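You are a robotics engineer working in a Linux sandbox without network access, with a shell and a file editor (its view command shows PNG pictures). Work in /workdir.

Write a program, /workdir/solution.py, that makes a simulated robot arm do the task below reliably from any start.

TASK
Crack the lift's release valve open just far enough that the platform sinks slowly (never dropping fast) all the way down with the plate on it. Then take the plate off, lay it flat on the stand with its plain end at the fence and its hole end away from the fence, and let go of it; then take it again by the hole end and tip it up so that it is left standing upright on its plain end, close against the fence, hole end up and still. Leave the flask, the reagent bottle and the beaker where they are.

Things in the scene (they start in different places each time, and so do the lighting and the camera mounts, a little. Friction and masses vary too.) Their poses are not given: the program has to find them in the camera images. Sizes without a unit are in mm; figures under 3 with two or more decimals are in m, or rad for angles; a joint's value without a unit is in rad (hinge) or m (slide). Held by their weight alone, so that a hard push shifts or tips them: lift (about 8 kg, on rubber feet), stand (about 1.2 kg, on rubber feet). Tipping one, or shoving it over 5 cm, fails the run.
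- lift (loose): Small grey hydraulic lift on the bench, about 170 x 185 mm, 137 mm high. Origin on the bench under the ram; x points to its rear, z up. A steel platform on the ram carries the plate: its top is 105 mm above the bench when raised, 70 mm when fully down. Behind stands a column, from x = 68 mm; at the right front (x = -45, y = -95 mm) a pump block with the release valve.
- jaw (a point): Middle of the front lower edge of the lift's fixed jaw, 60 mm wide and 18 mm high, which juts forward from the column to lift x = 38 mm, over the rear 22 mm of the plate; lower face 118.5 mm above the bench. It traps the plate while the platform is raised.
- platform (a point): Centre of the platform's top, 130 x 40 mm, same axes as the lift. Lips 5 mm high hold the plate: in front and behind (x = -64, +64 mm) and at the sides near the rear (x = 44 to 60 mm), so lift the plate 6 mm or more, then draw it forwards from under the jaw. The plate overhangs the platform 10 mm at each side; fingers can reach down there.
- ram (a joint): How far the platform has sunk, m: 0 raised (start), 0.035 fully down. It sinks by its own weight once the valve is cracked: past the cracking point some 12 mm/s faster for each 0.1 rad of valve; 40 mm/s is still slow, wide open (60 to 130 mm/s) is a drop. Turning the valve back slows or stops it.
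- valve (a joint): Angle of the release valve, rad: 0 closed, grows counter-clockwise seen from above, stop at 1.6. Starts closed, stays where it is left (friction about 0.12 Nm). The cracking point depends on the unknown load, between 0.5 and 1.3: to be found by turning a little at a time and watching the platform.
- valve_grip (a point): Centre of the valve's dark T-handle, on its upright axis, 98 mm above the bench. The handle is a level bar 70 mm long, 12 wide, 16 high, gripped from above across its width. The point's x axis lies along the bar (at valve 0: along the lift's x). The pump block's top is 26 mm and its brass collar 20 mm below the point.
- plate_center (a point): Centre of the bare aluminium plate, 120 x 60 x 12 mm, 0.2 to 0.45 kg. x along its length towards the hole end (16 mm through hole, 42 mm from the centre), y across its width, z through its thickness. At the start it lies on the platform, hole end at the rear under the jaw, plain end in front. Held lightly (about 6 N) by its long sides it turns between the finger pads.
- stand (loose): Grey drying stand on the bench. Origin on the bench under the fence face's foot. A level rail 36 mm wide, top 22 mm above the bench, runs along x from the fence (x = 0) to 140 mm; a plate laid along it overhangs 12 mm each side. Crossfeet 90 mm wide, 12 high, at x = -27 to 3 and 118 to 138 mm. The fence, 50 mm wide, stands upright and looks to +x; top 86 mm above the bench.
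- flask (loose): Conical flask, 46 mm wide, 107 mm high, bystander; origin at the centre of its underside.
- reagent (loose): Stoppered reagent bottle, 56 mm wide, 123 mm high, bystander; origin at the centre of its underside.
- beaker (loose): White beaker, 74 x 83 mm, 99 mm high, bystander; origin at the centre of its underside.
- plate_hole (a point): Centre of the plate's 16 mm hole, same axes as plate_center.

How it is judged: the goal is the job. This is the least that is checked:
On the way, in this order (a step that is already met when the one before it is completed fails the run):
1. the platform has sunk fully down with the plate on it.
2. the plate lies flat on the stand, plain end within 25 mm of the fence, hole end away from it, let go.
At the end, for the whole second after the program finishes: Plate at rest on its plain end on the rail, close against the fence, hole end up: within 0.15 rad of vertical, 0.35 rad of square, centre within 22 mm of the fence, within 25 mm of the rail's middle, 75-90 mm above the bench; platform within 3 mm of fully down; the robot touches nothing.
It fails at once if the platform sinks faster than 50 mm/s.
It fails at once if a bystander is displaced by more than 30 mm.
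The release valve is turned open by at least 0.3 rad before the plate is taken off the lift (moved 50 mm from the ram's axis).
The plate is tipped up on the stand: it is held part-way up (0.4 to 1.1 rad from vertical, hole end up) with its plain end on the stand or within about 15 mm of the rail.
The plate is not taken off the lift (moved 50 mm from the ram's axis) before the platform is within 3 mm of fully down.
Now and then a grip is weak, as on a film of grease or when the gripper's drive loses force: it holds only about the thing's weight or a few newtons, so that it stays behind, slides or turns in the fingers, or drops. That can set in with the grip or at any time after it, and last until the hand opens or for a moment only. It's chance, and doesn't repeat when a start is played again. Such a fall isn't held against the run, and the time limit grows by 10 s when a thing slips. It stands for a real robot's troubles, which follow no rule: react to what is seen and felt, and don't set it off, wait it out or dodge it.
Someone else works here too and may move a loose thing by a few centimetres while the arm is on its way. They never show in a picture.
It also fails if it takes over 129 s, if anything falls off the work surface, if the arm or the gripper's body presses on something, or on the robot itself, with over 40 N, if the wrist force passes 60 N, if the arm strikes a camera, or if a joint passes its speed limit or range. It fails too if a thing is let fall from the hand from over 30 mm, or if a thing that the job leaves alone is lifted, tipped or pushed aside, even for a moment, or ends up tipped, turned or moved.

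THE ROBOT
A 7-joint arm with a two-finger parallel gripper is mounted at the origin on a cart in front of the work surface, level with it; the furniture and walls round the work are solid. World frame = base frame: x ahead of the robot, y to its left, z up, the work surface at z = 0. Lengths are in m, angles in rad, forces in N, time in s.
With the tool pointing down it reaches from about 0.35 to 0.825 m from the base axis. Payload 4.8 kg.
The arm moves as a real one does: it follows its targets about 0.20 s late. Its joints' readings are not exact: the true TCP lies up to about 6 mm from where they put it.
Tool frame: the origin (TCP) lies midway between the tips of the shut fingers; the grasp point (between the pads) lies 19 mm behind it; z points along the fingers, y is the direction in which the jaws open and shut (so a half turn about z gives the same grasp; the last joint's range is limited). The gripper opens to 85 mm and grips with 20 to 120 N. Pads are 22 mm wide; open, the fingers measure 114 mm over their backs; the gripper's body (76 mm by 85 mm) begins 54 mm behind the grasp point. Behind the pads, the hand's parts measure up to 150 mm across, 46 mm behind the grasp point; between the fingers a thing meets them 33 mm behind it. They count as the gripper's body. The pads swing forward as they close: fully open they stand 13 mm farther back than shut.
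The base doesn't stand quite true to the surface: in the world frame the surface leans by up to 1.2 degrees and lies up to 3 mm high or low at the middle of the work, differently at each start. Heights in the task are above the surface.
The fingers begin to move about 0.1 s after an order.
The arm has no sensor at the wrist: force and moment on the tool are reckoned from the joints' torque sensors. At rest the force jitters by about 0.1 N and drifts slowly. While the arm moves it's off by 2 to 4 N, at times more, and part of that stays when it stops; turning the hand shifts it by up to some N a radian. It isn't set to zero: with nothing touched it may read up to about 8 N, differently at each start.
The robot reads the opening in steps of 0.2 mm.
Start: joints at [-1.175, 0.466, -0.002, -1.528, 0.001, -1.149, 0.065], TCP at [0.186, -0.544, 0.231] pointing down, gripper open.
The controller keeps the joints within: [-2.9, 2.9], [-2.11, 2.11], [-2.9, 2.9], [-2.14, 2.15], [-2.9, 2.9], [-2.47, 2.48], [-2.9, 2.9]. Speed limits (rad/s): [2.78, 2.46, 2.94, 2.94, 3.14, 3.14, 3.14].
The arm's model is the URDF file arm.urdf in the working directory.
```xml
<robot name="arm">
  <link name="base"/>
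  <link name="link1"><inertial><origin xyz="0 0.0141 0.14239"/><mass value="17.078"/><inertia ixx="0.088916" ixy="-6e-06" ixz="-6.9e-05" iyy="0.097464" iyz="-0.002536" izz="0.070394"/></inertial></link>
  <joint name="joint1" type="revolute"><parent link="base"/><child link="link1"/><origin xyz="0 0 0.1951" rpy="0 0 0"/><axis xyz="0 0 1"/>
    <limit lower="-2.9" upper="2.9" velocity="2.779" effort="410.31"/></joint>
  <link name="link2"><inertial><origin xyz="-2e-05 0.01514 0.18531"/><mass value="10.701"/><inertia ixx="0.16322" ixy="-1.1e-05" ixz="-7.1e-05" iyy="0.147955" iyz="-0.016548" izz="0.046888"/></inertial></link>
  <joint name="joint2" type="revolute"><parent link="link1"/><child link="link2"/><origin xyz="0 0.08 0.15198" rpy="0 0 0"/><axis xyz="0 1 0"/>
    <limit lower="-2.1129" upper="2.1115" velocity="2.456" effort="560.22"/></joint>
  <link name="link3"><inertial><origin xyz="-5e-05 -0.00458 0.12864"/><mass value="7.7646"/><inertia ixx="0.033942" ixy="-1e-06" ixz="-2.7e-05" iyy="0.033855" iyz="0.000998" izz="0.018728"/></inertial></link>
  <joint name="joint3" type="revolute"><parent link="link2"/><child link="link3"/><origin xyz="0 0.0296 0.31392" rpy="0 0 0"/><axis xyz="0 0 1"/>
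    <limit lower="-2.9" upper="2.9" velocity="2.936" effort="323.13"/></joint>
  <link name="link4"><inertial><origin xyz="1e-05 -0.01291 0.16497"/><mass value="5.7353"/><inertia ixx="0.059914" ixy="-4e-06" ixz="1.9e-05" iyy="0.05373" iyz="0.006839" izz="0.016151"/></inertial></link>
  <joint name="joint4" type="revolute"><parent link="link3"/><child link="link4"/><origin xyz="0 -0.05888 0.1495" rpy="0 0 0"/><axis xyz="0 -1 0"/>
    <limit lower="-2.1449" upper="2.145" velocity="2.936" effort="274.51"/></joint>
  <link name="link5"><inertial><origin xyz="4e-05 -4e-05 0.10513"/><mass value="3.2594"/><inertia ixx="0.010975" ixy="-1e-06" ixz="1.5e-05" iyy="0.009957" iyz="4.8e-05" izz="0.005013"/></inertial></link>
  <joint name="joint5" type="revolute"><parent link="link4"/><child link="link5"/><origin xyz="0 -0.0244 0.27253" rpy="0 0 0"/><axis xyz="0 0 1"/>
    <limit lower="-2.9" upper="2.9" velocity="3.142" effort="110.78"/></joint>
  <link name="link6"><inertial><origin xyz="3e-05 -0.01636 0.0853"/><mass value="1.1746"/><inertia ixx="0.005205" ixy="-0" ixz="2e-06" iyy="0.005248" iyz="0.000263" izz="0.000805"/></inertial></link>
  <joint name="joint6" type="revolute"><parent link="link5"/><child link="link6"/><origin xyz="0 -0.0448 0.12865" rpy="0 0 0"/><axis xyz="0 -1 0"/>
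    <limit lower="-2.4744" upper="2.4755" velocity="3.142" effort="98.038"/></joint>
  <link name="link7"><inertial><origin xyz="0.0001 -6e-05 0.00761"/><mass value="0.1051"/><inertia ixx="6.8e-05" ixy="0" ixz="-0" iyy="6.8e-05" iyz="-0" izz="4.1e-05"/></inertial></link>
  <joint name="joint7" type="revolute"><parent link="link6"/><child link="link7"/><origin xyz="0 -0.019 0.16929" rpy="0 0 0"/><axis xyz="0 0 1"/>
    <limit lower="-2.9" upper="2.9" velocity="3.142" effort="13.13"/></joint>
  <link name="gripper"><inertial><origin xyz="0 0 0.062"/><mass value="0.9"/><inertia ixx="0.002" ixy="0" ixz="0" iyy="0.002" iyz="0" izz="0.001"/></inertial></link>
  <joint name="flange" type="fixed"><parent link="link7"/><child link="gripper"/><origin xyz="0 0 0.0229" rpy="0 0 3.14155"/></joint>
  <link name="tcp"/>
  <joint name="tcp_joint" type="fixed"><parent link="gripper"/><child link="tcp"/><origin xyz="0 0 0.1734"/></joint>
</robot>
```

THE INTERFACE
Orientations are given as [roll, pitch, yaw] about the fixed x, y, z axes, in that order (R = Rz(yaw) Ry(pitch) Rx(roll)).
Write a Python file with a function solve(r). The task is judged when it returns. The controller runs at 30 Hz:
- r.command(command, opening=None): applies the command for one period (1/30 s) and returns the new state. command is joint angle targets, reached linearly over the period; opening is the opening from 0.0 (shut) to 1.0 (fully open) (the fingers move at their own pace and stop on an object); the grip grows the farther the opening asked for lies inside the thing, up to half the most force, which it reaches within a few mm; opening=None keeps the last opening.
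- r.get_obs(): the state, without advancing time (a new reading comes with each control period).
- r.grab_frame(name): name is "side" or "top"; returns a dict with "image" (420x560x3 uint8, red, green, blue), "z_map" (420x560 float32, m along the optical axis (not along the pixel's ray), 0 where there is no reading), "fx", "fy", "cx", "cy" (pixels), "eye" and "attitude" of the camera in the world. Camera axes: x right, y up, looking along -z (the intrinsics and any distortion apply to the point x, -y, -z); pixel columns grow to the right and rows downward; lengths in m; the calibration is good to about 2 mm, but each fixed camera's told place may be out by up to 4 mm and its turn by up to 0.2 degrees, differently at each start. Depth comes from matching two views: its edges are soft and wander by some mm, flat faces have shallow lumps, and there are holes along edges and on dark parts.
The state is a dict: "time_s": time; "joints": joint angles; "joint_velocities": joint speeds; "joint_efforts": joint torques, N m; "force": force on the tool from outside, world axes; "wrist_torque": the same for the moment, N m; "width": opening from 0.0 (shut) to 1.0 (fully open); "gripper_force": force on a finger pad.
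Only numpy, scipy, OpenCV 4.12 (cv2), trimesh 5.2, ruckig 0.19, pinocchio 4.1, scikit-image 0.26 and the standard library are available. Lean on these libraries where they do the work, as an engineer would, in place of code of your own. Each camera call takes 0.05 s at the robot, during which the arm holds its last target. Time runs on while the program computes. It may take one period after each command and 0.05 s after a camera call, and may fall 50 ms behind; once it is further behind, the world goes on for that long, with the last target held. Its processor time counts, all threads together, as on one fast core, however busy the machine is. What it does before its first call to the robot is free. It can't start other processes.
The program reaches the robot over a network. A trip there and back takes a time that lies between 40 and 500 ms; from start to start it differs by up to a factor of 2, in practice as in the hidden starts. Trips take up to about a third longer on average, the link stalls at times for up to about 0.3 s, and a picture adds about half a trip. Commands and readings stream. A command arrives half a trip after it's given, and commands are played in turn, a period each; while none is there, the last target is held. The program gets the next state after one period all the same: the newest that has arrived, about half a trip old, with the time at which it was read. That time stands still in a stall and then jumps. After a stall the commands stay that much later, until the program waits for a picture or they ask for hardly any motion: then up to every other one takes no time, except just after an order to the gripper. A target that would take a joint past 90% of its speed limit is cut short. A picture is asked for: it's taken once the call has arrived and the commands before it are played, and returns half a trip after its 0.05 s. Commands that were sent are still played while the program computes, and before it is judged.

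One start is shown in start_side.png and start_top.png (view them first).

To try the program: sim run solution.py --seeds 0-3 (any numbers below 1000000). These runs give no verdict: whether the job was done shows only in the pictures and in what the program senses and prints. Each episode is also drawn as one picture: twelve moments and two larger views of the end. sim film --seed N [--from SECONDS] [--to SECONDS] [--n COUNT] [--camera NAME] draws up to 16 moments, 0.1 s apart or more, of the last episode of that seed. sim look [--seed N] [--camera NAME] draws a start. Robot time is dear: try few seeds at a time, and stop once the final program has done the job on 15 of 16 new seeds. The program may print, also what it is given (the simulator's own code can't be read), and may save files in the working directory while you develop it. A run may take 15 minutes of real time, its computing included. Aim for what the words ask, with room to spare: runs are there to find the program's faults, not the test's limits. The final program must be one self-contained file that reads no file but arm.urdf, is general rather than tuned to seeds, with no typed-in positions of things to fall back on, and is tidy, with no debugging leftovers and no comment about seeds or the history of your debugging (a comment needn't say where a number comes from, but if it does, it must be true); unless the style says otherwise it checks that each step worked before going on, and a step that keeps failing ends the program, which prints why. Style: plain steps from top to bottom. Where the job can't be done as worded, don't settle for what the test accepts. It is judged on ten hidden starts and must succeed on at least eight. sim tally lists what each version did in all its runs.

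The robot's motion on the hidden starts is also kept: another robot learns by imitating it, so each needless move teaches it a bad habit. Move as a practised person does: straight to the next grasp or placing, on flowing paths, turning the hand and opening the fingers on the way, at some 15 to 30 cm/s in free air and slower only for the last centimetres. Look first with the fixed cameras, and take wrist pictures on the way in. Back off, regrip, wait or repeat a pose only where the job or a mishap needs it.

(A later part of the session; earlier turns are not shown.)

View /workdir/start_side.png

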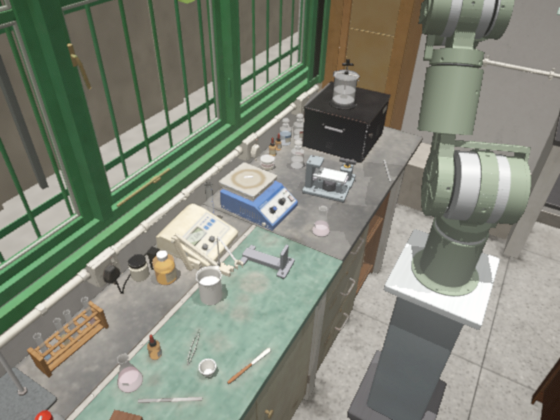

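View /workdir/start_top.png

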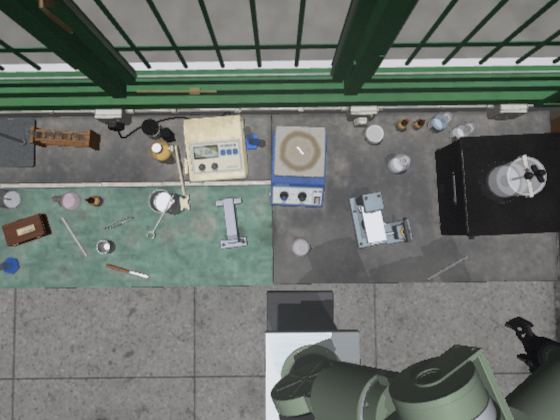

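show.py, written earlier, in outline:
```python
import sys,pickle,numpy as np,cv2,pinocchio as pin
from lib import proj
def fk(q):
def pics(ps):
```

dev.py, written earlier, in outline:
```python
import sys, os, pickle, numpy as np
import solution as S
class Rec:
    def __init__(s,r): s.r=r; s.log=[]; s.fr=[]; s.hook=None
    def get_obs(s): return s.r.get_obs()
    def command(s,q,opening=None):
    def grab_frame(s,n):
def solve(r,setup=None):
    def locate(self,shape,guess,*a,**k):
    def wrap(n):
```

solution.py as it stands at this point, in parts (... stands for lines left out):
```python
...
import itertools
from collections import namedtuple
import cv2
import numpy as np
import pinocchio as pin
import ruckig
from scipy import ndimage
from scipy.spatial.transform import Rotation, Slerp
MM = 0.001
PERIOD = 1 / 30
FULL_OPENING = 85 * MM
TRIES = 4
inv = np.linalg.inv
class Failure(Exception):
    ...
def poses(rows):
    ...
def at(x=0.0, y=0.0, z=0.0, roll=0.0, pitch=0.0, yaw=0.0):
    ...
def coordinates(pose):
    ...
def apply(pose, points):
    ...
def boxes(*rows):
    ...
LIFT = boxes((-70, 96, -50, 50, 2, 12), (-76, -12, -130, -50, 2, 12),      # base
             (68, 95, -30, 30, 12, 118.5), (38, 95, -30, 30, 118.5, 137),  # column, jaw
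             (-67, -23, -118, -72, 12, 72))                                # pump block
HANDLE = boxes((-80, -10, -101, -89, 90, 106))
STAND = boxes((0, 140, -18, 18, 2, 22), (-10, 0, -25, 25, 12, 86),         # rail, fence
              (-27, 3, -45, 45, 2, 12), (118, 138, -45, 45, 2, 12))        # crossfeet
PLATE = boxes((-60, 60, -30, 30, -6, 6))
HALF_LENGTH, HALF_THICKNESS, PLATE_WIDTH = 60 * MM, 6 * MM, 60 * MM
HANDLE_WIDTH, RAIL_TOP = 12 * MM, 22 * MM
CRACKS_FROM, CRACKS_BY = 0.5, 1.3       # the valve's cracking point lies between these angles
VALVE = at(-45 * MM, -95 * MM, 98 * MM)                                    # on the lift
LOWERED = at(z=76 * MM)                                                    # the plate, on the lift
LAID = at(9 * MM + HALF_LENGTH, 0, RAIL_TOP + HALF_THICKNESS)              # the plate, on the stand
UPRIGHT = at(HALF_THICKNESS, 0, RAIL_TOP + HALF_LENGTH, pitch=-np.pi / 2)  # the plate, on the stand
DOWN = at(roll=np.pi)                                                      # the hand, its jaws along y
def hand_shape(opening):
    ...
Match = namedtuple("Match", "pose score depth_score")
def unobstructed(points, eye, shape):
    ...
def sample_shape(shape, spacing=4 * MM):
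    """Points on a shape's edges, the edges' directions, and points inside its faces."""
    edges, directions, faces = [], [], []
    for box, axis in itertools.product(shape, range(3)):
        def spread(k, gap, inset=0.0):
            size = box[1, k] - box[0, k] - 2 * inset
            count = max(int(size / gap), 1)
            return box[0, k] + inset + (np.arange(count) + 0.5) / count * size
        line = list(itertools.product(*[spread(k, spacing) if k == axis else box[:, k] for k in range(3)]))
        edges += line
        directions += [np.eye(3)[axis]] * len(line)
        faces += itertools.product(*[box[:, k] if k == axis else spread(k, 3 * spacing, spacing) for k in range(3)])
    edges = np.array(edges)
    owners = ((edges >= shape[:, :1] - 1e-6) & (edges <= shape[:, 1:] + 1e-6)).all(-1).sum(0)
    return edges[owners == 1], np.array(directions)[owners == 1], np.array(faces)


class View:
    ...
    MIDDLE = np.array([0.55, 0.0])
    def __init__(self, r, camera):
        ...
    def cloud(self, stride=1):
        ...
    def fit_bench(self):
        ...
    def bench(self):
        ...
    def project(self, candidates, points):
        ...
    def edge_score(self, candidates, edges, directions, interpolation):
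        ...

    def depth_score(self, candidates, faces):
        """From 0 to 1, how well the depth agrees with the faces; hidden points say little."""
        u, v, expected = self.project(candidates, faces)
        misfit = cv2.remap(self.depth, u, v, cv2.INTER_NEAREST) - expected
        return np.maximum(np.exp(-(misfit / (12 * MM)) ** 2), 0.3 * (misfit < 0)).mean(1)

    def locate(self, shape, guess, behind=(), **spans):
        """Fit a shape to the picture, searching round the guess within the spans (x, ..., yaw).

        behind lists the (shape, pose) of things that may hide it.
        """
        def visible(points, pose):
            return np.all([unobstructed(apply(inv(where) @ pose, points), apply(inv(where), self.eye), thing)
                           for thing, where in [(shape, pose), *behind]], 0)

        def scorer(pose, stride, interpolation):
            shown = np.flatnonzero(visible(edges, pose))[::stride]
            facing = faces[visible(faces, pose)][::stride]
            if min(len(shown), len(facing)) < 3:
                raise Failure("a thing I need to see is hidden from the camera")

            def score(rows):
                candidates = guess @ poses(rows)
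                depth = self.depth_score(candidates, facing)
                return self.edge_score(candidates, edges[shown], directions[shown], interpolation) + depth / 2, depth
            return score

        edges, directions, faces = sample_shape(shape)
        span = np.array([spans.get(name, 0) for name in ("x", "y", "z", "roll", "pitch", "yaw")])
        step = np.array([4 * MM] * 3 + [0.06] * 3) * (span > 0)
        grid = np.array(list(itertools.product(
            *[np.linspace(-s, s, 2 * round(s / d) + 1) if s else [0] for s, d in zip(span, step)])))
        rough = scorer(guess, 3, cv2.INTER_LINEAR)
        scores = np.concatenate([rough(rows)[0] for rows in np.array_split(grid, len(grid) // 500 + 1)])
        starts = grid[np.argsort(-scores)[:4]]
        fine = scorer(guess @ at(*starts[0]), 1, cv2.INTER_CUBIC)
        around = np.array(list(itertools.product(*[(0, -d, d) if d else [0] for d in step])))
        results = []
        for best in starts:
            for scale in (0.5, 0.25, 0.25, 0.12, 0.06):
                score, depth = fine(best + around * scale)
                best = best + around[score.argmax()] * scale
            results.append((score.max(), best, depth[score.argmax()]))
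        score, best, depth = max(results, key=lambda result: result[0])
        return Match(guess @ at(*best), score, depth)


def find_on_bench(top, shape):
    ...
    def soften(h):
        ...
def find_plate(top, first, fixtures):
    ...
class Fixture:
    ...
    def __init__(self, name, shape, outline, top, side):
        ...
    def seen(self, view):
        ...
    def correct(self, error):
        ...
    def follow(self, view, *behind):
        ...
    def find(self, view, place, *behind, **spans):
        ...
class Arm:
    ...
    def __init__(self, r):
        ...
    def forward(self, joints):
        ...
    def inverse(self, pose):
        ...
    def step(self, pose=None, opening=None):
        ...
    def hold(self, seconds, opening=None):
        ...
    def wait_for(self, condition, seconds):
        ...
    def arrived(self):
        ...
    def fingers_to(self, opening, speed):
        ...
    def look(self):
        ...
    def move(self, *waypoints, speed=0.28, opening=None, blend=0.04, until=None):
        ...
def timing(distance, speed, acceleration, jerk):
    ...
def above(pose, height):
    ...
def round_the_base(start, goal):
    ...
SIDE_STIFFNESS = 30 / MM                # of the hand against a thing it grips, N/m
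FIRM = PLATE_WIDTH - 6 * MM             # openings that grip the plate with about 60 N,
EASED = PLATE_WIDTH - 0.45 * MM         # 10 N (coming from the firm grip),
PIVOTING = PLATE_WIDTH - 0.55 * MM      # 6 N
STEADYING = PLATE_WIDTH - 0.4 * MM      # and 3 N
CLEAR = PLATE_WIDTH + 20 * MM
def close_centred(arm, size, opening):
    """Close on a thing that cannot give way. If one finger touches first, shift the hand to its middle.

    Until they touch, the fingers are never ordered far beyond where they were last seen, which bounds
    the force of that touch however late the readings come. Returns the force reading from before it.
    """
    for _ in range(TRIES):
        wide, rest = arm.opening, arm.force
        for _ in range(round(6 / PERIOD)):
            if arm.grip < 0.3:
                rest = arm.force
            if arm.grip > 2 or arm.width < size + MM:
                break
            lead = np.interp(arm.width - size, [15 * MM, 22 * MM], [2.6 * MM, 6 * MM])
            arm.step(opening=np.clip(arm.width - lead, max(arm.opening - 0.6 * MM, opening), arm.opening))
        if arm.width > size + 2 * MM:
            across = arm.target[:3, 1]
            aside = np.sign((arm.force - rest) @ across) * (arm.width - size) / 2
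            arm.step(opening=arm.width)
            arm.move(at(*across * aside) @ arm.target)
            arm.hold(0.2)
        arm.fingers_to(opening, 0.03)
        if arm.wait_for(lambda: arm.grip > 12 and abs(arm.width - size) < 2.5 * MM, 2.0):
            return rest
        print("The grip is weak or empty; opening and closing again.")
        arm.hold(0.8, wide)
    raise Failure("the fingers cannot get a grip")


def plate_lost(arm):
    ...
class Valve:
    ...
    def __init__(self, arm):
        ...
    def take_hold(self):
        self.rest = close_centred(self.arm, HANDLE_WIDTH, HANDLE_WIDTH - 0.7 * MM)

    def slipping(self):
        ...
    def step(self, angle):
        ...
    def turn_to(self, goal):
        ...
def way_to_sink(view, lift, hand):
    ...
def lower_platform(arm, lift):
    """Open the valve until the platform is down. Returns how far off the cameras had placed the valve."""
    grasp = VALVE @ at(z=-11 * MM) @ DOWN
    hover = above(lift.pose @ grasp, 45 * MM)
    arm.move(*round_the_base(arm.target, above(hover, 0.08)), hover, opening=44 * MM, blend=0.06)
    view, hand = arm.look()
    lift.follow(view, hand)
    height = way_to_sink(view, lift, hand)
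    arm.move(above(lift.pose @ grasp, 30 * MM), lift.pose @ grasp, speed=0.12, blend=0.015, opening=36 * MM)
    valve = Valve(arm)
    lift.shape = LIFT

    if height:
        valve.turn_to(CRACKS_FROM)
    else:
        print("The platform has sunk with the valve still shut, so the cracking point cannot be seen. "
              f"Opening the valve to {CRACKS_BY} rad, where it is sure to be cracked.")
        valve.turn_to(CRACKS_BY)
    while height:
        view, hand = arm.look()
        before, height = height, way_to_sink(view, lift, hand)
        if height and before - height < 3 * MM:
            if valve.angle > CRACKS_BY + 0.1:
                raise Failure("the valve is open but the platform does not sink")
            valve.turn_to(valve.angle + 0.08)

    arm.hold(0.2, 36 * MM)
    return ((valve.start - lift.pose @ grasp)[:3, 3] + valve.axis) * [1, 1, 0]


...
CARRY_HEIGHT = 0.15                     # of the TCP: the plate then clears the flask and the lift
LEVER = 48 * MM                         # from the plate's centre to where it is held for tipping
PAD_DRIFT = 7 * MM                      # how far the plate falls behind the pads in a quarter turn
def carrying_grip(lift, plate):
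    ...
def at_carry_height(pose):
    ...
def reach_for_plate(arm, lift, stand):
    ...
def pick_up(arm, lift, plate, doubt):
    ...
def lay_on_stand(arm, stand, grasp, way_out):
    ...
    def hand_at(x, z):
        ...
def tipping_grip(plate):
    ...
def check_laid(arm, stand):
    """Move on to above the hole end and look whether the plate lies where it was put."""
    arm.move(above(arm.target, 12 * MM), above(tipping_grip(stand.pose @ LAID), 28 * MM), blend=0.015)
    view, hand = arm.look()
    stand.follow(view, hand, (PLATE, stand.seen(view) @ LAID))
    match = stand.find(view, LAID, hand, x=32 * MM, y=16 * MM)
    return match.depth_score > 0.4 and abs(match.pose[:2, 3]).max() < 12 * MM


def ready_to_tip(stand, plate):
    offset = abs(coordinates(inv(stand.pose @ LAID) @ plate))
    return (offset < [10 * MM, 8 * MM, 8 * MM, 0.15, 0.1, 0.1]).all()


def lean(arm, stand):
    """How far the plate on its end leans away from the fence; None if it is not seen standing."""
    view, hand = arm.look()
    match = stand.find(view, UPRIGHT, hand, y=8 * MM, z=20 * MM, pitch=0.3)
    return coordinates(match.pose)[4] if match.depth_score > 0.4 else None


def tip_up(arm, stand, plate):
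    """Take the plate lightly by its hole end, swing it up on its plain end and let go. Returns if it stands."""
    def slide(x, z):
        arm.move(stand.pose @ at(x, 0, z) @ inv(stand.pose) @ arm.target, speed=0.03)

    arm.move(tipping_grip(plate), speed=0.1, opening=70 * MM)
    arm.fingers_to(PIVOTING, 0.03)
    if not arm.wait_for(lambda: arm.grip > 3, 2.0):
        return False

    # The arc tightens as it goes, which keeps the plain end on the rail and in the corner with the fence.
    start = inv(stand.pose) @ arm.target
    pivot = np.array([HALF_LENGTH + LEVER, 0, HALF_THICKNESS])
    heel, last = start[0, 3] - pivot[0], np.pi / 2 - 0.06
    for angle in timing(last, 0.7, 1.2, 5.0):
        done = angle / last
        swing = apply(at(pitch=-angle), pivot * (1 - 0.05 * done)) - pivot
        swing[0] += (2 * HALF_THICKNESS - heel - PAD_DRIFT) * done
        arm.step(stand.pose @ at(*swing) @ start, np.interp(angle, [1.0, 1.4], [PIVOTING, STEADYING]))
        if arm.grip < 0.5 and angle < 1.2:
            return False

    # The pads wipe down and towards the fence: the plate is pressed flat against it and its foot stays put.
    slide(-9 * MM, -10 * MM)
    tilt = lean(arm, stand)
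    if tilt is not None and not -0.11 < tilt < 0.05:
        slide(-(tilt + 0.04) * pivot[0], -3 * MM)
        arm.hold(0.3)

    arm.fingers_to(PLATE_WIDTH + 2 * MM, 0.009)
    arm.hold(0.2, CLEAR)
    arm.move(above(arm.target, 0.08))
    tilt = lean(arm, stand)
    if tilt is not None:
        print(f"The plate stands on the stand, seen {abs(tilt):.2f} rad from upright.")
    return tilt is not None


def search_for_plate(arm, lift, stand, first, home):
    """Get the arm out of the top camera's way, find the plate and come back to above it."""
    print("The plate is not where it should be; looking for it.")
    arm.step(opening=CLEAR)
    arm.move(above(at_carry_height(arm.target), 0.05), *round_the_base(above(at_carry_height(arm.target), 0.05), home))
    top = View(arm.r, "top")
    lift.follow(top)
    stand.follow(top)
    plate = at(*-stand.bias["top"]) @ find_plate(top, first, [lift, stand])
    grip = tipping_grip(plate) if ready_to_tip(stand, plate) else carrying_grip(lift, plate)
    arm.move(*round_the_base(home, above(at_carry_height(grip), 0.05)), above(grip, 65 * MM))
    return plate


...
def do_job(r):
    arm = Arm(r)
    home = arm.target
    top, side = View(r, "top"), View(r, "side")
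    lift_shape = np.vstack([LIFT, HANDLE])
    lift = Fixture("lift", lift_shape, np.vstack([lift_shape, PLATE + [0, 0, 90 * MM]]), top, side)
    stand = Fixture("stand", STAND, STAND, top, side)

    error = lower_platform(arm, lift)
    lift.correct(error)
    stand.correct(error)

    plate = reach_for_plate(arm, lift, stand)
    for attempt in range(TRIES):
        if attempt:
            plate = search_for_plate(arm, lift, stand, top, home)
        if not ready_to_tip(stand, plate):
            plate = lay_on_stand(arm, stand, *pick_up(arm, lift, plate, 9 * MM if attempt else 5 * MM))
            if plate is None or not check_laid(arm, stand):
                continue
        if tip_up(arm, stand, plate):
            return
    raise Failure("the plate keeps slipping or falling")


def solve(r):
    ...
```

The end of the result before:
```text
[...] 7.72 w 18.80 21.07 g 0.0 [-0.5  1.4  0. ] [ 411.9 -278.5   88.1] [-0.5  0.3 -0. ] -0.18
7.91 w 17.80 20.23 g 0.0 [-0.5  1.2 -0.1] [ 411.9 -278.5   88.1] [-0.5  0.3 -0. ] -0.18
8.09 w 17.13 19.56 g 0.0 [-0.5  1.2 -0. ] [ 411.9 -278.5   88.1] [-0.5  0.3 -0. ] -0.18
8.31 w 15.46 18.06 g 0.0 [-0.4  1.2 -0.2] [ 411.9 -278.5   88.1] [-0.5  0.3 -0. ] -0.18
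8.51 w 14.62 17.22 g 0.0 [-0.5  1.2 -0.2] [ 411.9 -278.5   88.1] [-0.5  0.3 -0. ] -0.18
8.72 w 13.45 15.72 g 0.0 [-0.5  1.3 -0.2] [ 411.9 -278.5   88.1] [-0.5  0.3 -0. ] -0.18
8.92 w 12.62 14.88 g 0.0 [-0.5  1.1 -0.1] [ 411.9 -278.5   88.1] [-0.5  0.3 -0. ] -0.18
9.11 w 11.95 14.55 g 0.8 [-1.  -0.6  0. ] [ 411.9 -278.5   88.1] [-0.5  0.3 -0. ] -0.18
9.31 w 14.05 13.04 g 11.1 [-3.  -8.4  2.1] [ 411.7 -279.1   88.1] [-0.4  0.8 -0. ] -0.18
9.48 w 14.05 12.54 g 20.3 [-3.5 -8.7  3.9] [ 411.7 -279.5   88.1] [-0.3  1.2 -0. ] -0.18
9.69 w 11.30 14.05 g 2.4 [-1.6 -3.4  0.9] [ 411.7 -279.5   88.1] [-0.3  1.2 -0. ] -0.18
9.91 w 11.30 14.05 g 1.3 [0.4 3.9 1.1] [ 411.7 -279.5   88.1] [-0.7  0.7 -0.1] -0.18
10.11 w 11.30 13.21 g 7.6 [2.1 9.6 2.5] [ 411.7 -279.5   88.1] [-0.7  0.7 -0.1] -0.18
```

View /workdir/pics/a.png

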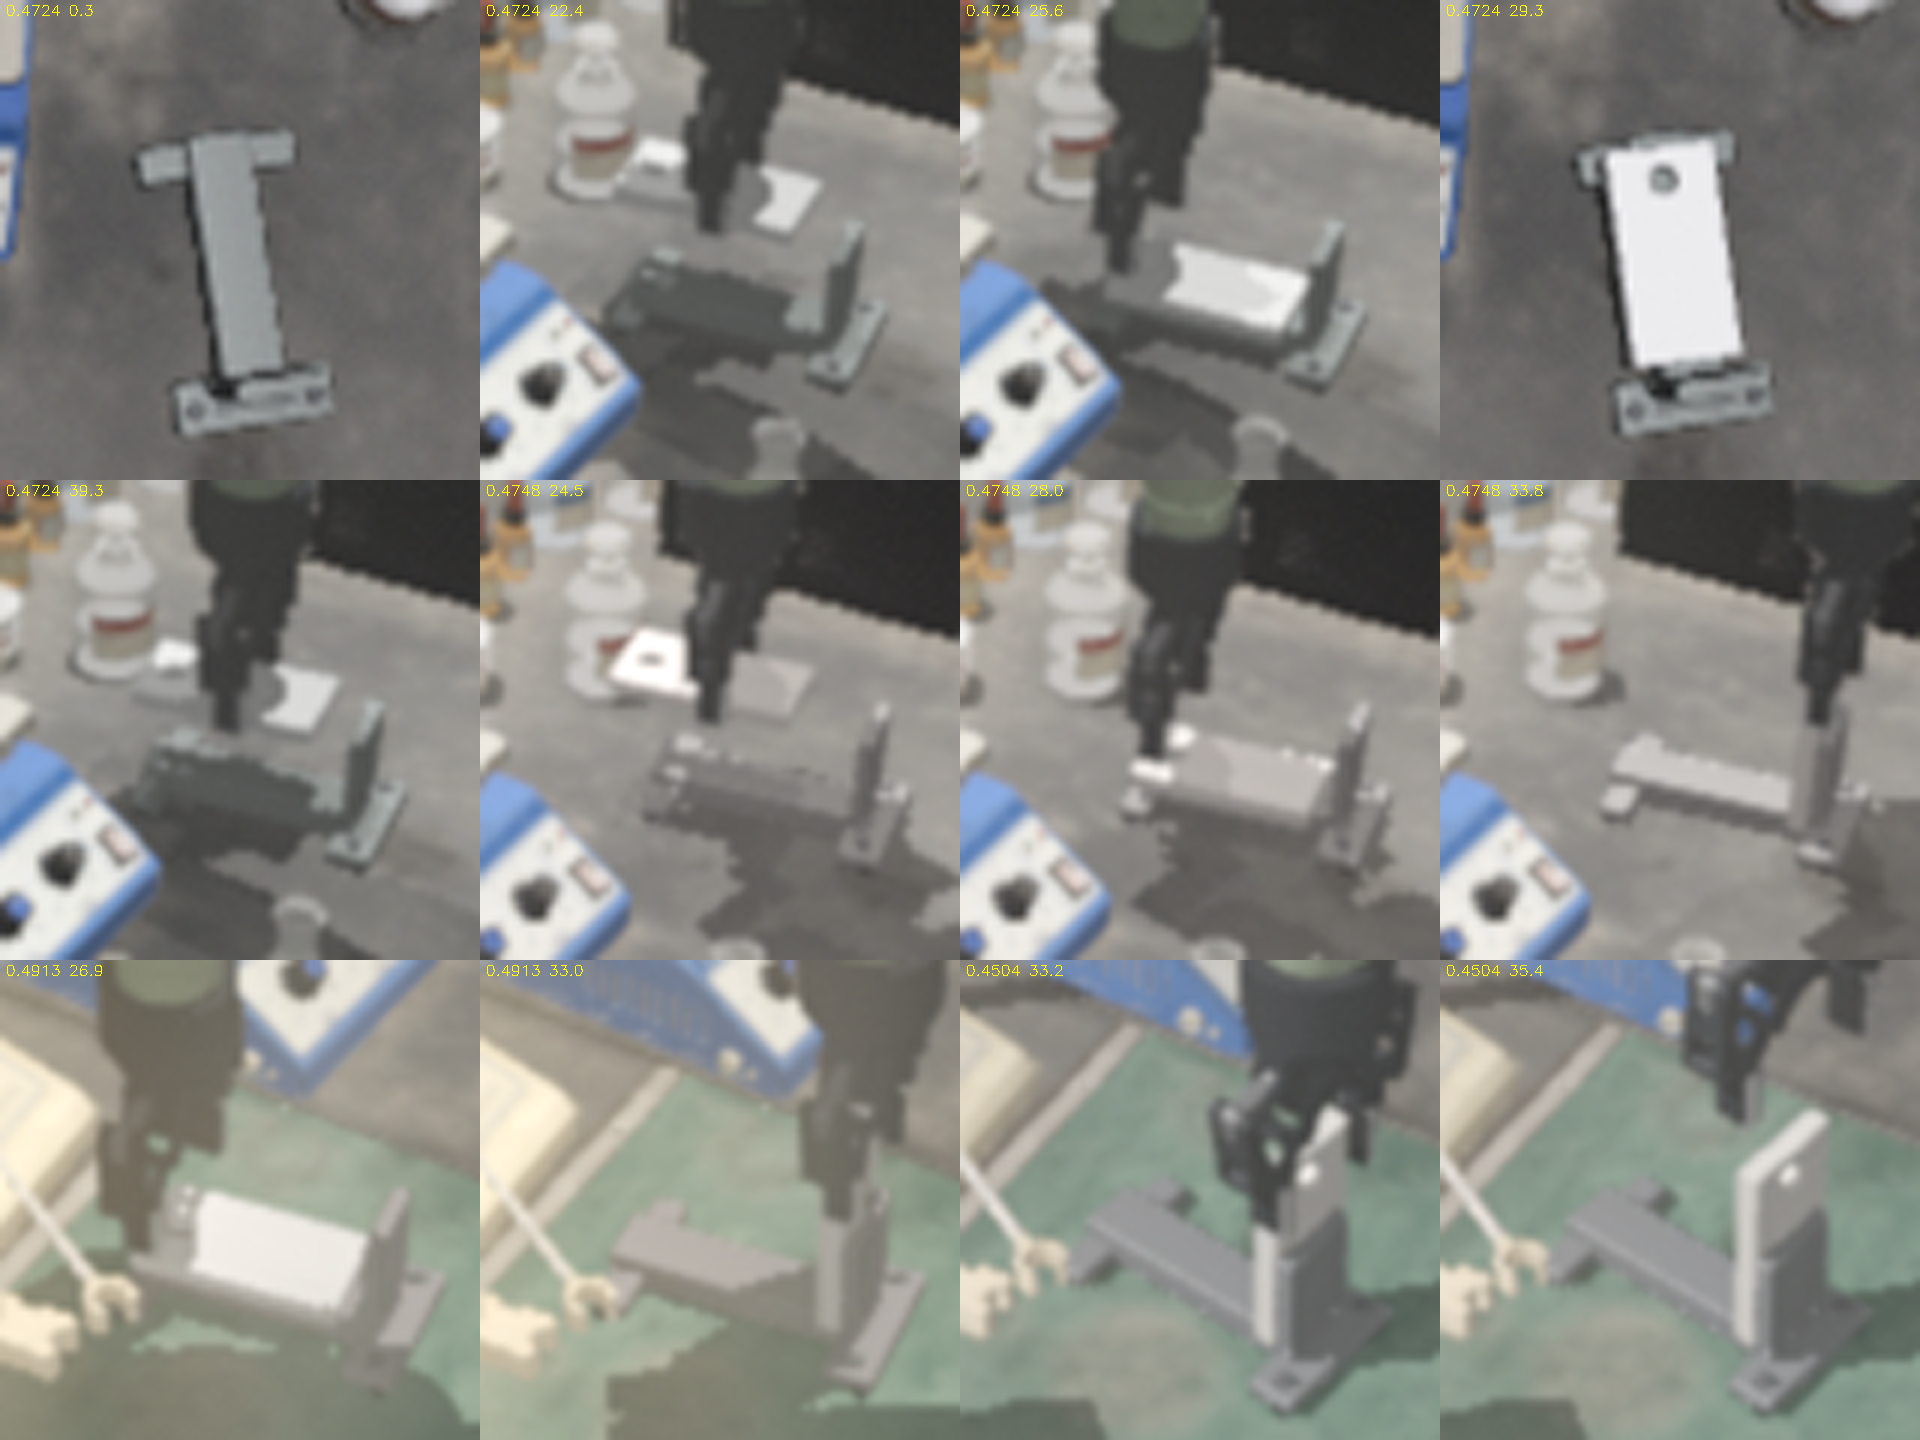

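```bash
cd /workdir; python - <<'E'
s=open('solution.py').read()
def sub(a,b):
    global s
    assert s.count(a)==1,(a,s.count(a)); s=s.replace(a,b)
sub("spread(k, 3 * spacing, spacing)","spread(k, 2 * spacing, spacing)")
sub("facing = faces[visible(faces, pose)][::stride]","facing = faces[visible(faces, pose)]\n            facing = facing[::len(facing) * stride // 200 + 1]")
sub("if min(len(shown), len(facing)) < 3:","if not len(shown) or not len(facing):")
sub('''    def locate(self''','''    def sees_through(self, pose, points):
        """The share of the points where the camera clearly sees something farther away."""
        u, v, expected = self.project(pose[None], points)
        return (cv2.remap(self.depth, u, v, cv2.INTER_NEAREST) > expected + 50 * MM).mean()

    def locate(self''')
a=s.index('    match = stand.find(view, LAID');b=s.index('def ready_to_tip')
s=s[:a]+'''    here = stand.find(view, LAID, hand, x=4 * MM, y=4 * MM)
    elsewhere = stand.find(view, at(x=24 * MM) @ LAID, hand, x=12 * MM, y=8 * MM)
    return here.depth_score > 0.25 and elsewhere.score < here.score + 0.1


'''+s[b:]
sub('''    match = stand.find(view, UPRIGHT, hand, y=8 * MM, z=20 * MM, pitch=0.3)
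    return coordinates(match.pose)[4] if match.depth_score > 0.4 else None
''','''    found = stand.find(view, UPRIGHT, hand, y=8 * MM, z=20 * MM, pitch=0.3).pose
    upper_part = sample_shape(boxes((15, 55, -25, 25, -5, 5)))[2]
    if view.sees_through(stand.seen(view) @ UPRIGHT @ found, upper_part) < 0.5:
        return coordinates(found)[4]
    return None
''')
sub('''    lift.follow(top)
    stand.follow(top)
    plate = at(*-stand.bias["top"]) @ find_plate(top, first, [lift, stand])
''','''    seen = find_plate(top, first, [lift, stand])
    for fixture in lift, stand:
        fixture.follow(top, (PLATE * 1.15, seen))
    x, y, z, roll, pitch, yaw = coordinates(inv(stand.seen(top)) @ seen)
    for level in HALF_THICKNESS, LAID[2, 3], LOWERED[2, 3]:     # the depth is lumpy; these heights are exact
        if abs(z - level) < 7 * MM and max(abs(roll), abs(pitch)) < 0.12:
            z, roll, pitch = level, 0, 0
    plate = stand.pose @ at(x, y, z, roll, pitch, yaw)
''')
sub('HANDLE_WIDTH - 0.7 * MM)','HANDLE_WIDTH - 0.4 * MM)')
sub('arm.grip > 12 and','arm.grip > 10 and')
sub('[2.6 * MM, 6 * MM]','[3.3 * MM, 6 * MM]')
sub('at(z=-11 * MM) @ DOWN','at(z=-9 * MM) @ DOWN')
open('solution.py','w').write(s)
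E
cat > tune4.py <<'E'
import sys,pickle,glob,numpy as np,cv2,solution as S,time
from solution import *
from show import fk
np.set_printoptions(suppress=True)
class F:
    def __init__(s,f): s.f=f
    def grab_frame(s,n): return s.f
V=lambda x:View(F(x[1]),x[0]);S.print=lambda *a:None
up=sample_shape(boxes((15, 55, -25, 25, -5, 5)))[2]
TR={'0.4681':20.1,'0.4748':23.6,'0.4632':17.9}
for p in sorted(glob.glob('old/c*')):
    log,fr=pickle.load(open(p,'rb'));vs=[V(x) for x in fr];st=Fixture('s',STAND,STAND,vs[0],vs[1]);n=p[-10:-4];print(n,end=' ')
    H=lambda k:(hand_shape(fr[k][2]['width']*.085),fk(fr[k][2]['joints']))
    if n in TR: print('TRIG',[(apply(inv(st.pose),fk(o['joints'])[:3,3])*1000).round() for q,w,o in log if abs(o['time_s']-TR[n])<.06][::2],end=' ')
    st.follow(vs[3],H(3));st.follow(vs[4],H(4),(PLATE,st.seen(vs[4])@at(.012,0,.075)@LAID))
    a=st.find(vs[5],LAID,H(5),x=.004,y=.004);b=st.find(vs[5],at(x=.024)@LAID,H(5),x=.012,y=.008);print('laid %.2f %.2f else %.2f'%(a.score,a.depth_score,b.score),(a.pose[:2,3]*1000).round(),end=' | ')
    for k in range(5,len(fr)):
        if fr[k][0]=='top':
            sh=np.vstack([LIFT,HANDLE]);L=Fixture('l',sh,np.vstack([sh,PLATE+[0,0,.09]]),vs[0],vs[1]);t=time.time();pl=find_plate(vs[k],vs[0],[L,st]);print(time.time()-t);o=st.pose;st.follow(vs[k],(PLATE*1.15,pl));print(coordinates(inv(st.seen(vs[k]))@pl).round(3),(st.pose-o)[:3,3]);break
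        m=st.find(vs[k],UPRIGHT,H(k),y=.008,z=.02,pitch=.3);print('k%d thr %.2f d %.2f lean %.2f z %.0f;'%(k,vs[k].sees_through(st.seen(vs[k])@UPRIGHT@m.pose,up),m.depth_score,coordinates(m.pose)[4],m.pose[2,3]*1000),end=' ')
    print()
E
python tune4.py
```

```text
0.4461 laid 2.51 0.58 else 2.40 [ 1. -2.] | k5 thr 0.72 d 0.15 lean -0.22 z 20; k6 thr 0.00 d 0.64 lean -0.08 z 2; k7 thr 0.00 d 0.53 lean 0.03 z -2; 
0.4504 laid 2.00 0.75 else 1.96 [ 4. -4.] | k5 thr 0.76 d 0.15 lean -0.18 z 15; k6 thr 0.00 d 0.68 lean 0.00 z -2; k7 thr 0.00 d 0.55 lean -0.01 z -1; 
0.4554 laid 1.94 0.62 else 1.97 [-7. -4.] | k5 thr 1.00 d 0.26 lean 0.12 z 5; k6 thr 0.43 d 0.21 lean 0.25 z -10; k7 thr 0.00 d 0.59 lean 0.11 z -2; 
0.4598 laid 2.57 0.76 else 2.44 [-1. -1.] | k5 thr 1.00 d 0.11 lean 0.01 z 9; k6 thr 0.00 d 0.68 lean 0.01 z -4; k7 thr 0.00 d 0.53 lean 0.02 z -1; 
0.4632 TRIG [array([  71., -110.,  148.]), array([ 71., -90., 148.])] laid 2.06 0.63 else 2.17 [ 8. -4.] | k5 thr 0.81 d 0.15 lean -0.33 z 14; k6 thr 0.00 d 0.72 lean -0.01 z -1; k7 thr 0.00 d 0.70 lean -0.00 z -2; 
0.4681 TRIG [array([ 57., -87., 154.]), array([ 61., -69., 154.])] laid 2.06 0.66 else 2.05 [ 7. -3.] | k5 thr 0.81 d 0.09 lean -0.30 z 14; k6 thr 0.00 d 0.60 lean -0.04 z 2; k7 thr 0.05 d 0.61 lean 0.01 z 0; 
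0.4724 laid 2.19 0.48 else 2.02 [1. 2.] | k5 thr 0.47 d 0.11 lean -0.20 z 14; 1.4437227249145508
[ 0.071  0.006  0.03   0.007 -0.016 -0.021] [0. 0. 0.]

0.4748 TRIG [array([ 53.,  99., 152.]), array([ 58.,  74., 152.])] laid 1.94 0.43 else 1.70 [2. 3.] | k5 thr 0.79 d 0.10 lean -0.07 z 17; k6 thr 0.05 d 0.26 lean -0.19 z 1; 
0.4884 laid 2.10 0.81 else 2.05 [ 5. -3.] | k5 thr 0.97 d 0.07 lean -0.12 z 11; k6 thr 0.00 d 0.80 lean -0.06 z 1; k7 thr 0.00 d 0.66 lean -0.02 z -2; 
0.4913 laid 2.04 0.79 else 2.05 [ 2. -5.] | k5 thr 0.76 d 0.16 lean -0.28 z 2; k6 thr 0.00 d 0.76 lean 0.01 z -1; 
0.5020 laid 1.89 0.61 else 1.90 [ 4. -3.] | k5 thr 0.83 d 0.16 lean -0.34 z 7; k6 thr 0.00 d 0.62 lean 0.02 z -0; k7 thr 0.00 d 0.56 lean 0.03 z 0;
```

```bash
cd /workdir; python - <<'E'
s=open('solution.py').read()
def sub(a,b):
    global s
    assert s.count(a)==1,(a,s.count(a)); s=s.replace(a,b)
sub('at(x=24 * MM) @ LAID, hand, x=12 * MM, y=8 * MM)','at(x=32 * MM) @ LAID, hand, x=12 * MM, y=8 * MM)')
sub('here.score + 0.1\n','here.score + 0.15\n')
a=s.index('def lean(arm');b=s.index('def tip_up')
s=s[:a]+'''def stands(view, stand):
    """Whether the plate shows above the fence."""
    upper_part = sample_shape(boxes((15, 55, -25, 25, -5, 5)))[2]
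    return view.sees_through(stand.seen(view) @ UPRIGHT, upper_part) < 0.4


'''+s[b:]
sub('''    tilt = lean(arm, stand)
    if tilt is not None and not -0.11 < tilt < 0.05:
        slide(-(tilt + 0.04) * pivot[0], -3 * MM)
''','''    view, hand = arm.look()
    match = stand.find(view, UPRIGHT, hand, y=8 * MM, z=20 * MM, pitch=0.3)
    lean = coordinates(match.pose)[4]   # away from the fence
    if match.depth_score > 0.55 and not -0.12 < lean < 0.06:
        slide(-(lean + 0.04) * pivot[0], -3 * MM)
''')
sub('''    tilt = lean(arm, stand)
    if tilt is not None:
        print(f"The plate stands on the stand, seen {abs(tilt):.2f} rad from upright.")
    return tilt is not None
''','''    return stands(arm.look()[0], stand)
''')
sub('''        if tip_up(arm, stand, plate):
''','''        if tip_up(arm, stand, plate):
            print("Done: the plate stands on its plain end at the fence.")
''')
sub('hover = above(lift.pose @ grasp, 45 * MM)','hover = above(lift.pose @ grasp, 36 * MM)')
sub('arm.move(above(lift.pose @ grasp, 30 * MM)','arm.move(above(lift.pose @ grasp, 32 * MM)')
open('solution.py','w').write(s)
E
sed -i 's/^up=.*/up=sample_shape(boxes((15, 55, -25, 25, -5, 5)))[2]/; s/UPRIGHT@m.pose,up/UPRIGHT,up/; s/at(x=.024)/at(x=.032)/' tune4.py; python tune4.py | sed 's/ d [0-9.]* lean[^;]*//g; s/TRIG.*laid/laid/'
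cat > fault.py <<'E'
import sys; sys.path.insert(0,'/workdir')
import dev, numpy as np
def setup(R,S):
    kind=open('/workdir/fault.txt').read().split()
    st={'n':0,'phase':None,'done':False}
    def phase(name):
        f=getattr(S,name)
        def g(*a,**k):
            if name==kind[0] and not st['done']: st['phase']=name;st['n']=0
            try: return f(*a,**k)
            finally:
                if st['phase']==name: st['phase']=None;st['done']=True
        setattr(S,name,g)
    if kind[0]=='raised':
        sim={'h':.035,'t':None,'v':None}
        init=S.Valve.__init__
        def i2(self,arm): init(self,arm);sim['v']=self
        S.Valve.__init__=i2
        def hook(o):
            t=R.log[-1][2]['time_s'] if R.log else 0
            if sim['v'] and sim['t']:
                sp=max(sim['v'].angle-float(kind[1]),0)*.12
                if sim['h']>0: sim['sp']=sp
                sim['h']=max(sim['h']-sp*(t-sim['t']),0)
            sim['t']=t;return o
        R.hook=hook;real=S.way_to_sink
        def fake(v,l,h):
            real(v,l,h);print('   FAKE h %.1f speed %.1f angle %.2f'%(sim['h']*1e3,sim.get('sp',0)*1e3,sim['v'].angle if sim['v'] else 0));x=sim['h']+np.random.normal()*.001;return x if x>.005 else 0
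        S.way_to_sink=fake;return
    phase(kind[0]);a,b,w=map(float,kind[1:4])
    def hook(o):
        if st['phase']:
            st['n']+=1
            if a<=st['n']/30<=b: return max(o,w/85)
        return o
    R.hook=hook
def solve(r): dev.solve(r,setup)
E
f(){ echo "$1" > fault.txt; echo "=== $1"; sim run fault.py --seeds $2 | grep -v -e '  0.0  ' -e 'has sunk' -e drawn -e 'side lift' -e 'side stand'; }
f "lay_on_stand 0.25 0.7 61" 7; f "lay_on_stand 1.5 2.0 61" 9; f "tip_up 3.2 3.7 61" 10
```

```text
0.4461 laid 2.51 0.58 else 2.19 [ 1. -2.] | k5 thr 1.00; k6 thr 0.00; k7 thr 0.00; 
0.4504 laid 2.00 0.75 else 1.78 [ 4. -4.] | k5 thr 1.00; k6 thr 0.00; k7 thr 0.00; 
0.4554 laid 1.94 0.62 else 1.83 [-7. -4.] | k5 thr 1.00; k6 thr 0.07; k7 thr 0.00; 
0.4598 laid 2.57 0.76 else 2.28 [-1. -1.] | k5 thr 1.00; k6 thr 0.00; k7 thr 0.00; 
0.4632 laid 2.06 0.63 else 2.09 [ 8. -4.] | k5 thr 0.98; k6 thr 0.00; k7 thr 0.00; 
0.4681 laid 2.06 0.66 else 1.90 [ 7. -3.] | k5 thr 1.00; k6 thr 0.00; k7 thr 0.03; 
0.4724 laid 2.19 0.48 else 1.76 [1. 2.] | k5 thr 1.00; 1.4346108436584473
[ 0.071  0.006  0.03   0.007 -0.016 -0.021] [0. 0. 0.]

0.4748 laid 1.94 0.43 else 1.42 [2. 3.] | k5 thr 1.00; k6 thr 0.00; 
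0.4884 laid 2.10 0.81 else 1.93 [ 5. -3.] | k5 thr 1.00; k6 thr 0.00; k7 thr 0.00; 
0.4913 laid 2.04 0.79 else 1.69 [ 2. -5.] | k5 thr 1.00; k6 thr 0.00; 
0.5020 laid 1.89 0.61 else 1.79 [ 4. -3.] | k5 thr 0.95; k6 thr 0.00; k7 thr 0.00; 
=== lay_on_stand 0.25 0.7 61
seed 7: ran (47.28 s, 1.43 s of it while the program computed)
  peaks (forces smoothed over 0.04 s; joint_speed as a share of its limit): {'wrist_N': 31.57, 'joint_speed': 0.58}
  printed:
    5.0    side plate z=-17 s 2.11 d 0.80
    8.9 close_centred peak 20 
    13.0 lower_platform peak 30 [2.  4.8 0. ]
    14.7    side plate z=-17 s 1.71 d 0.67
    17.7 close_centred peak 10 
    18.8 lay_on_stand peak 25 
    18.8 The plate is not where it should be; looking for it.
    22.6    top plate x=7 y=0 yaw=-49 s 2.14 d 0.71
    22.6    top plate x=1 y=0 yaw=-11 s 2.14 d 0.70
    22.6    top plate x=11 y=0 yaw=-53 s 2.08 d 0.53
    22.6    top plate x=8 y=-1 yaw=-34 s 1.92 d 0.52
    22.6    top plate x=20 y=-1 yaw=67 s 2.17 d 0.56
    22.6    top plate x=-3 y=-1 yaw=53 s 2.21 d 0.66
    22.6    top plate x=-13 y=14 yaw=11 s 2.10 d 0.64
    22.6    top plate x=-5 y=9 yaw=-19 s 1.61 d 0.65
    22.6    top lift x=0 y=0 s 2.17 d 0.48
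    22.6    top lift x=0 y=0 s 2.18 d 0.53
    22.6    top stand x=0 y=0 s 2.39 d 0.70
    22.6    top stand x=0 y=0 s 2.39 d 0.70
    31.5 close_centred peak 22 
    36.5 lay_on_stand peak 41 
    37.6    side plate x=-8 y=1 s 2.27 d 0.50
    37.6    side plate x=-16 y=2 s 1.85 d 0.50
    43.3    side plate y=-4 z=2 pitch=-56 s 1.81 d 0.79
    45.5 tip_up peak 20 
    45.5 Done: the plate stands on its plain end at the fence.
    data/r_0.4724.pkl
1 run
=== lay_on_stand 1.5 2.0 61
seed 9: ran (52.44 s, 1.41 s of it while the program computed)
  peaks (forces smoothed over 0.04 s; joint_speed as a share of its limit): {'wrist_N': 45.19, 'joint_speed': 0.6}
  printed:
    5.1    side plate z=-17 s 1.89 d 0.64
    10.2 close_centred peak 22 
    14.2 lower_platform peak 42 [-0.5  1.1 -0. ]
    16.0    side plate z=-17 s 1.78 d 0.63
    19.4 close_centred peak 20 
    22.0 lay_on_stand peak 36 
    22.0 The plate is not where it should be; looking for it.
    24.8    top plate x=1 y=-1 yaw=-53 s 2.95 d 0.89
    24.8    top plate x=0 y=0 yaw=4 s 2.95 d 0.90
    24.8    top plate x=12 y=-9 yaw=79 s 2.04 d 0.54
    24.8    top plate x=0 y=5 yaw=-79 s 1.90 d 0.45
    24.8    top plate x=13 y=1 yaw=-26 s 2.18 d 0.88
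    24.8    top plate x=9 y=0 yaw=-30 s 2.15 d 0.86
    24.8    top plate x=-21 y=12 yaw=49 s 1.76 d 0.69
    24.8    top plate x=-4 y=-1 yaw=139 s 1.58 d 0.69
    24.8    top lift x=0 y=0 s 2.07 d 0.45
    24.8    top lift x=0 y=0 s 2.07 d 0.45
    24.8    top stand x=0 y=0 s 2.71 d 0.76
    24.8    top stand x=0 y=0 s 2.71 d 0.76
    36.7 close_centred peak 45 
    41.7 lay_on_stand peak 47 
    42.8    side plate x=0 y=1 s 2.01 d 0.49
    42.8    side plate x=-12 y=3 s 1.47 d 0.49
    48.5    side plate y=-5 z=12 pitch=-52 s 1.79 d 0.47
    50.5 tip_up peak 19 
    50.5 Done: the plate stands on its plain end at the fence.
    data/r_0.4748.pkl
1 run
=== tip_up 3.2 3.7 61
seed 10: ran (53.78 s, 1.54 s of it while the program computed)
  peaks (forces smoothed over 0.04 s; joint_speed as a share of its limit): {'wrist_N': 27.84, 'joint_speed': 0.61}
  printed:
    3.4    side plate z=-20 s 1.48 d 0.66
    9.6 close_centred peak 15 
    13.7 lower_platform peak 30 [ 5.3 -1.7 -0. ]
    15.4    side plate z=-20 s 1.69 d 0.66
    18.8 close_centred peak 8 
    24.4 lay_on_stand peak 25 
    25.5    side plate x=4 y=-2 s 2.03 d 0.78
    25.5    side plate x=-17 y=-3 s 1.68 d 0.78
    31.3    side plate y=-3 z=-5 pitch=293 s 1.16 d 0.33
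    33.5 tip_up peak 6 
    33.5 The plate is not where it should be; looking for it.
    37.9    top plate x=-1 y=-1 yaw=56 s 2.86 d 0.80
    37.9    top plate x=0 y=0 yaw=-4 s 2.87 d 0.80
    37.9    top plate x=3 y=-4 yaw=101 s 2.34 d 0.51
    37.9    top plate x=1 y=3 yaw=-86 s 2.01 d 0.52
    37.9    top plate x=-3 y=-7 yaw=71 s 0.97 d 0.53
    37.9    top plate x=-2 y=-2 yaw=-191 s 1.75 d 0.41
    37.9    top plate x=2 y=-3 yaw=86 s 2.15 d 0.58
    37.9    top plate x=3 y=0 yaw=-8 s 2.23 d 0.64
    37.9    top lift x=-1 y=0 s 2.28 d 0.51
    37.9    top lift x=-1 y=0 s 2.28 d 0.51
    37.9    top stand x=-1 y=0 s 1.84 d 0.57
    37.9    top stand x=-1 y=0 s 1.84 d 0.57
    49.7    side plate y=-10 z=-2 pitch=0 s 1.57 d 0.79
    51.8 tip_up peak 21 
    51.8 Done: the plate stands on its plain end at the fence.
    data/r_0.4913.pkl
1 run
```

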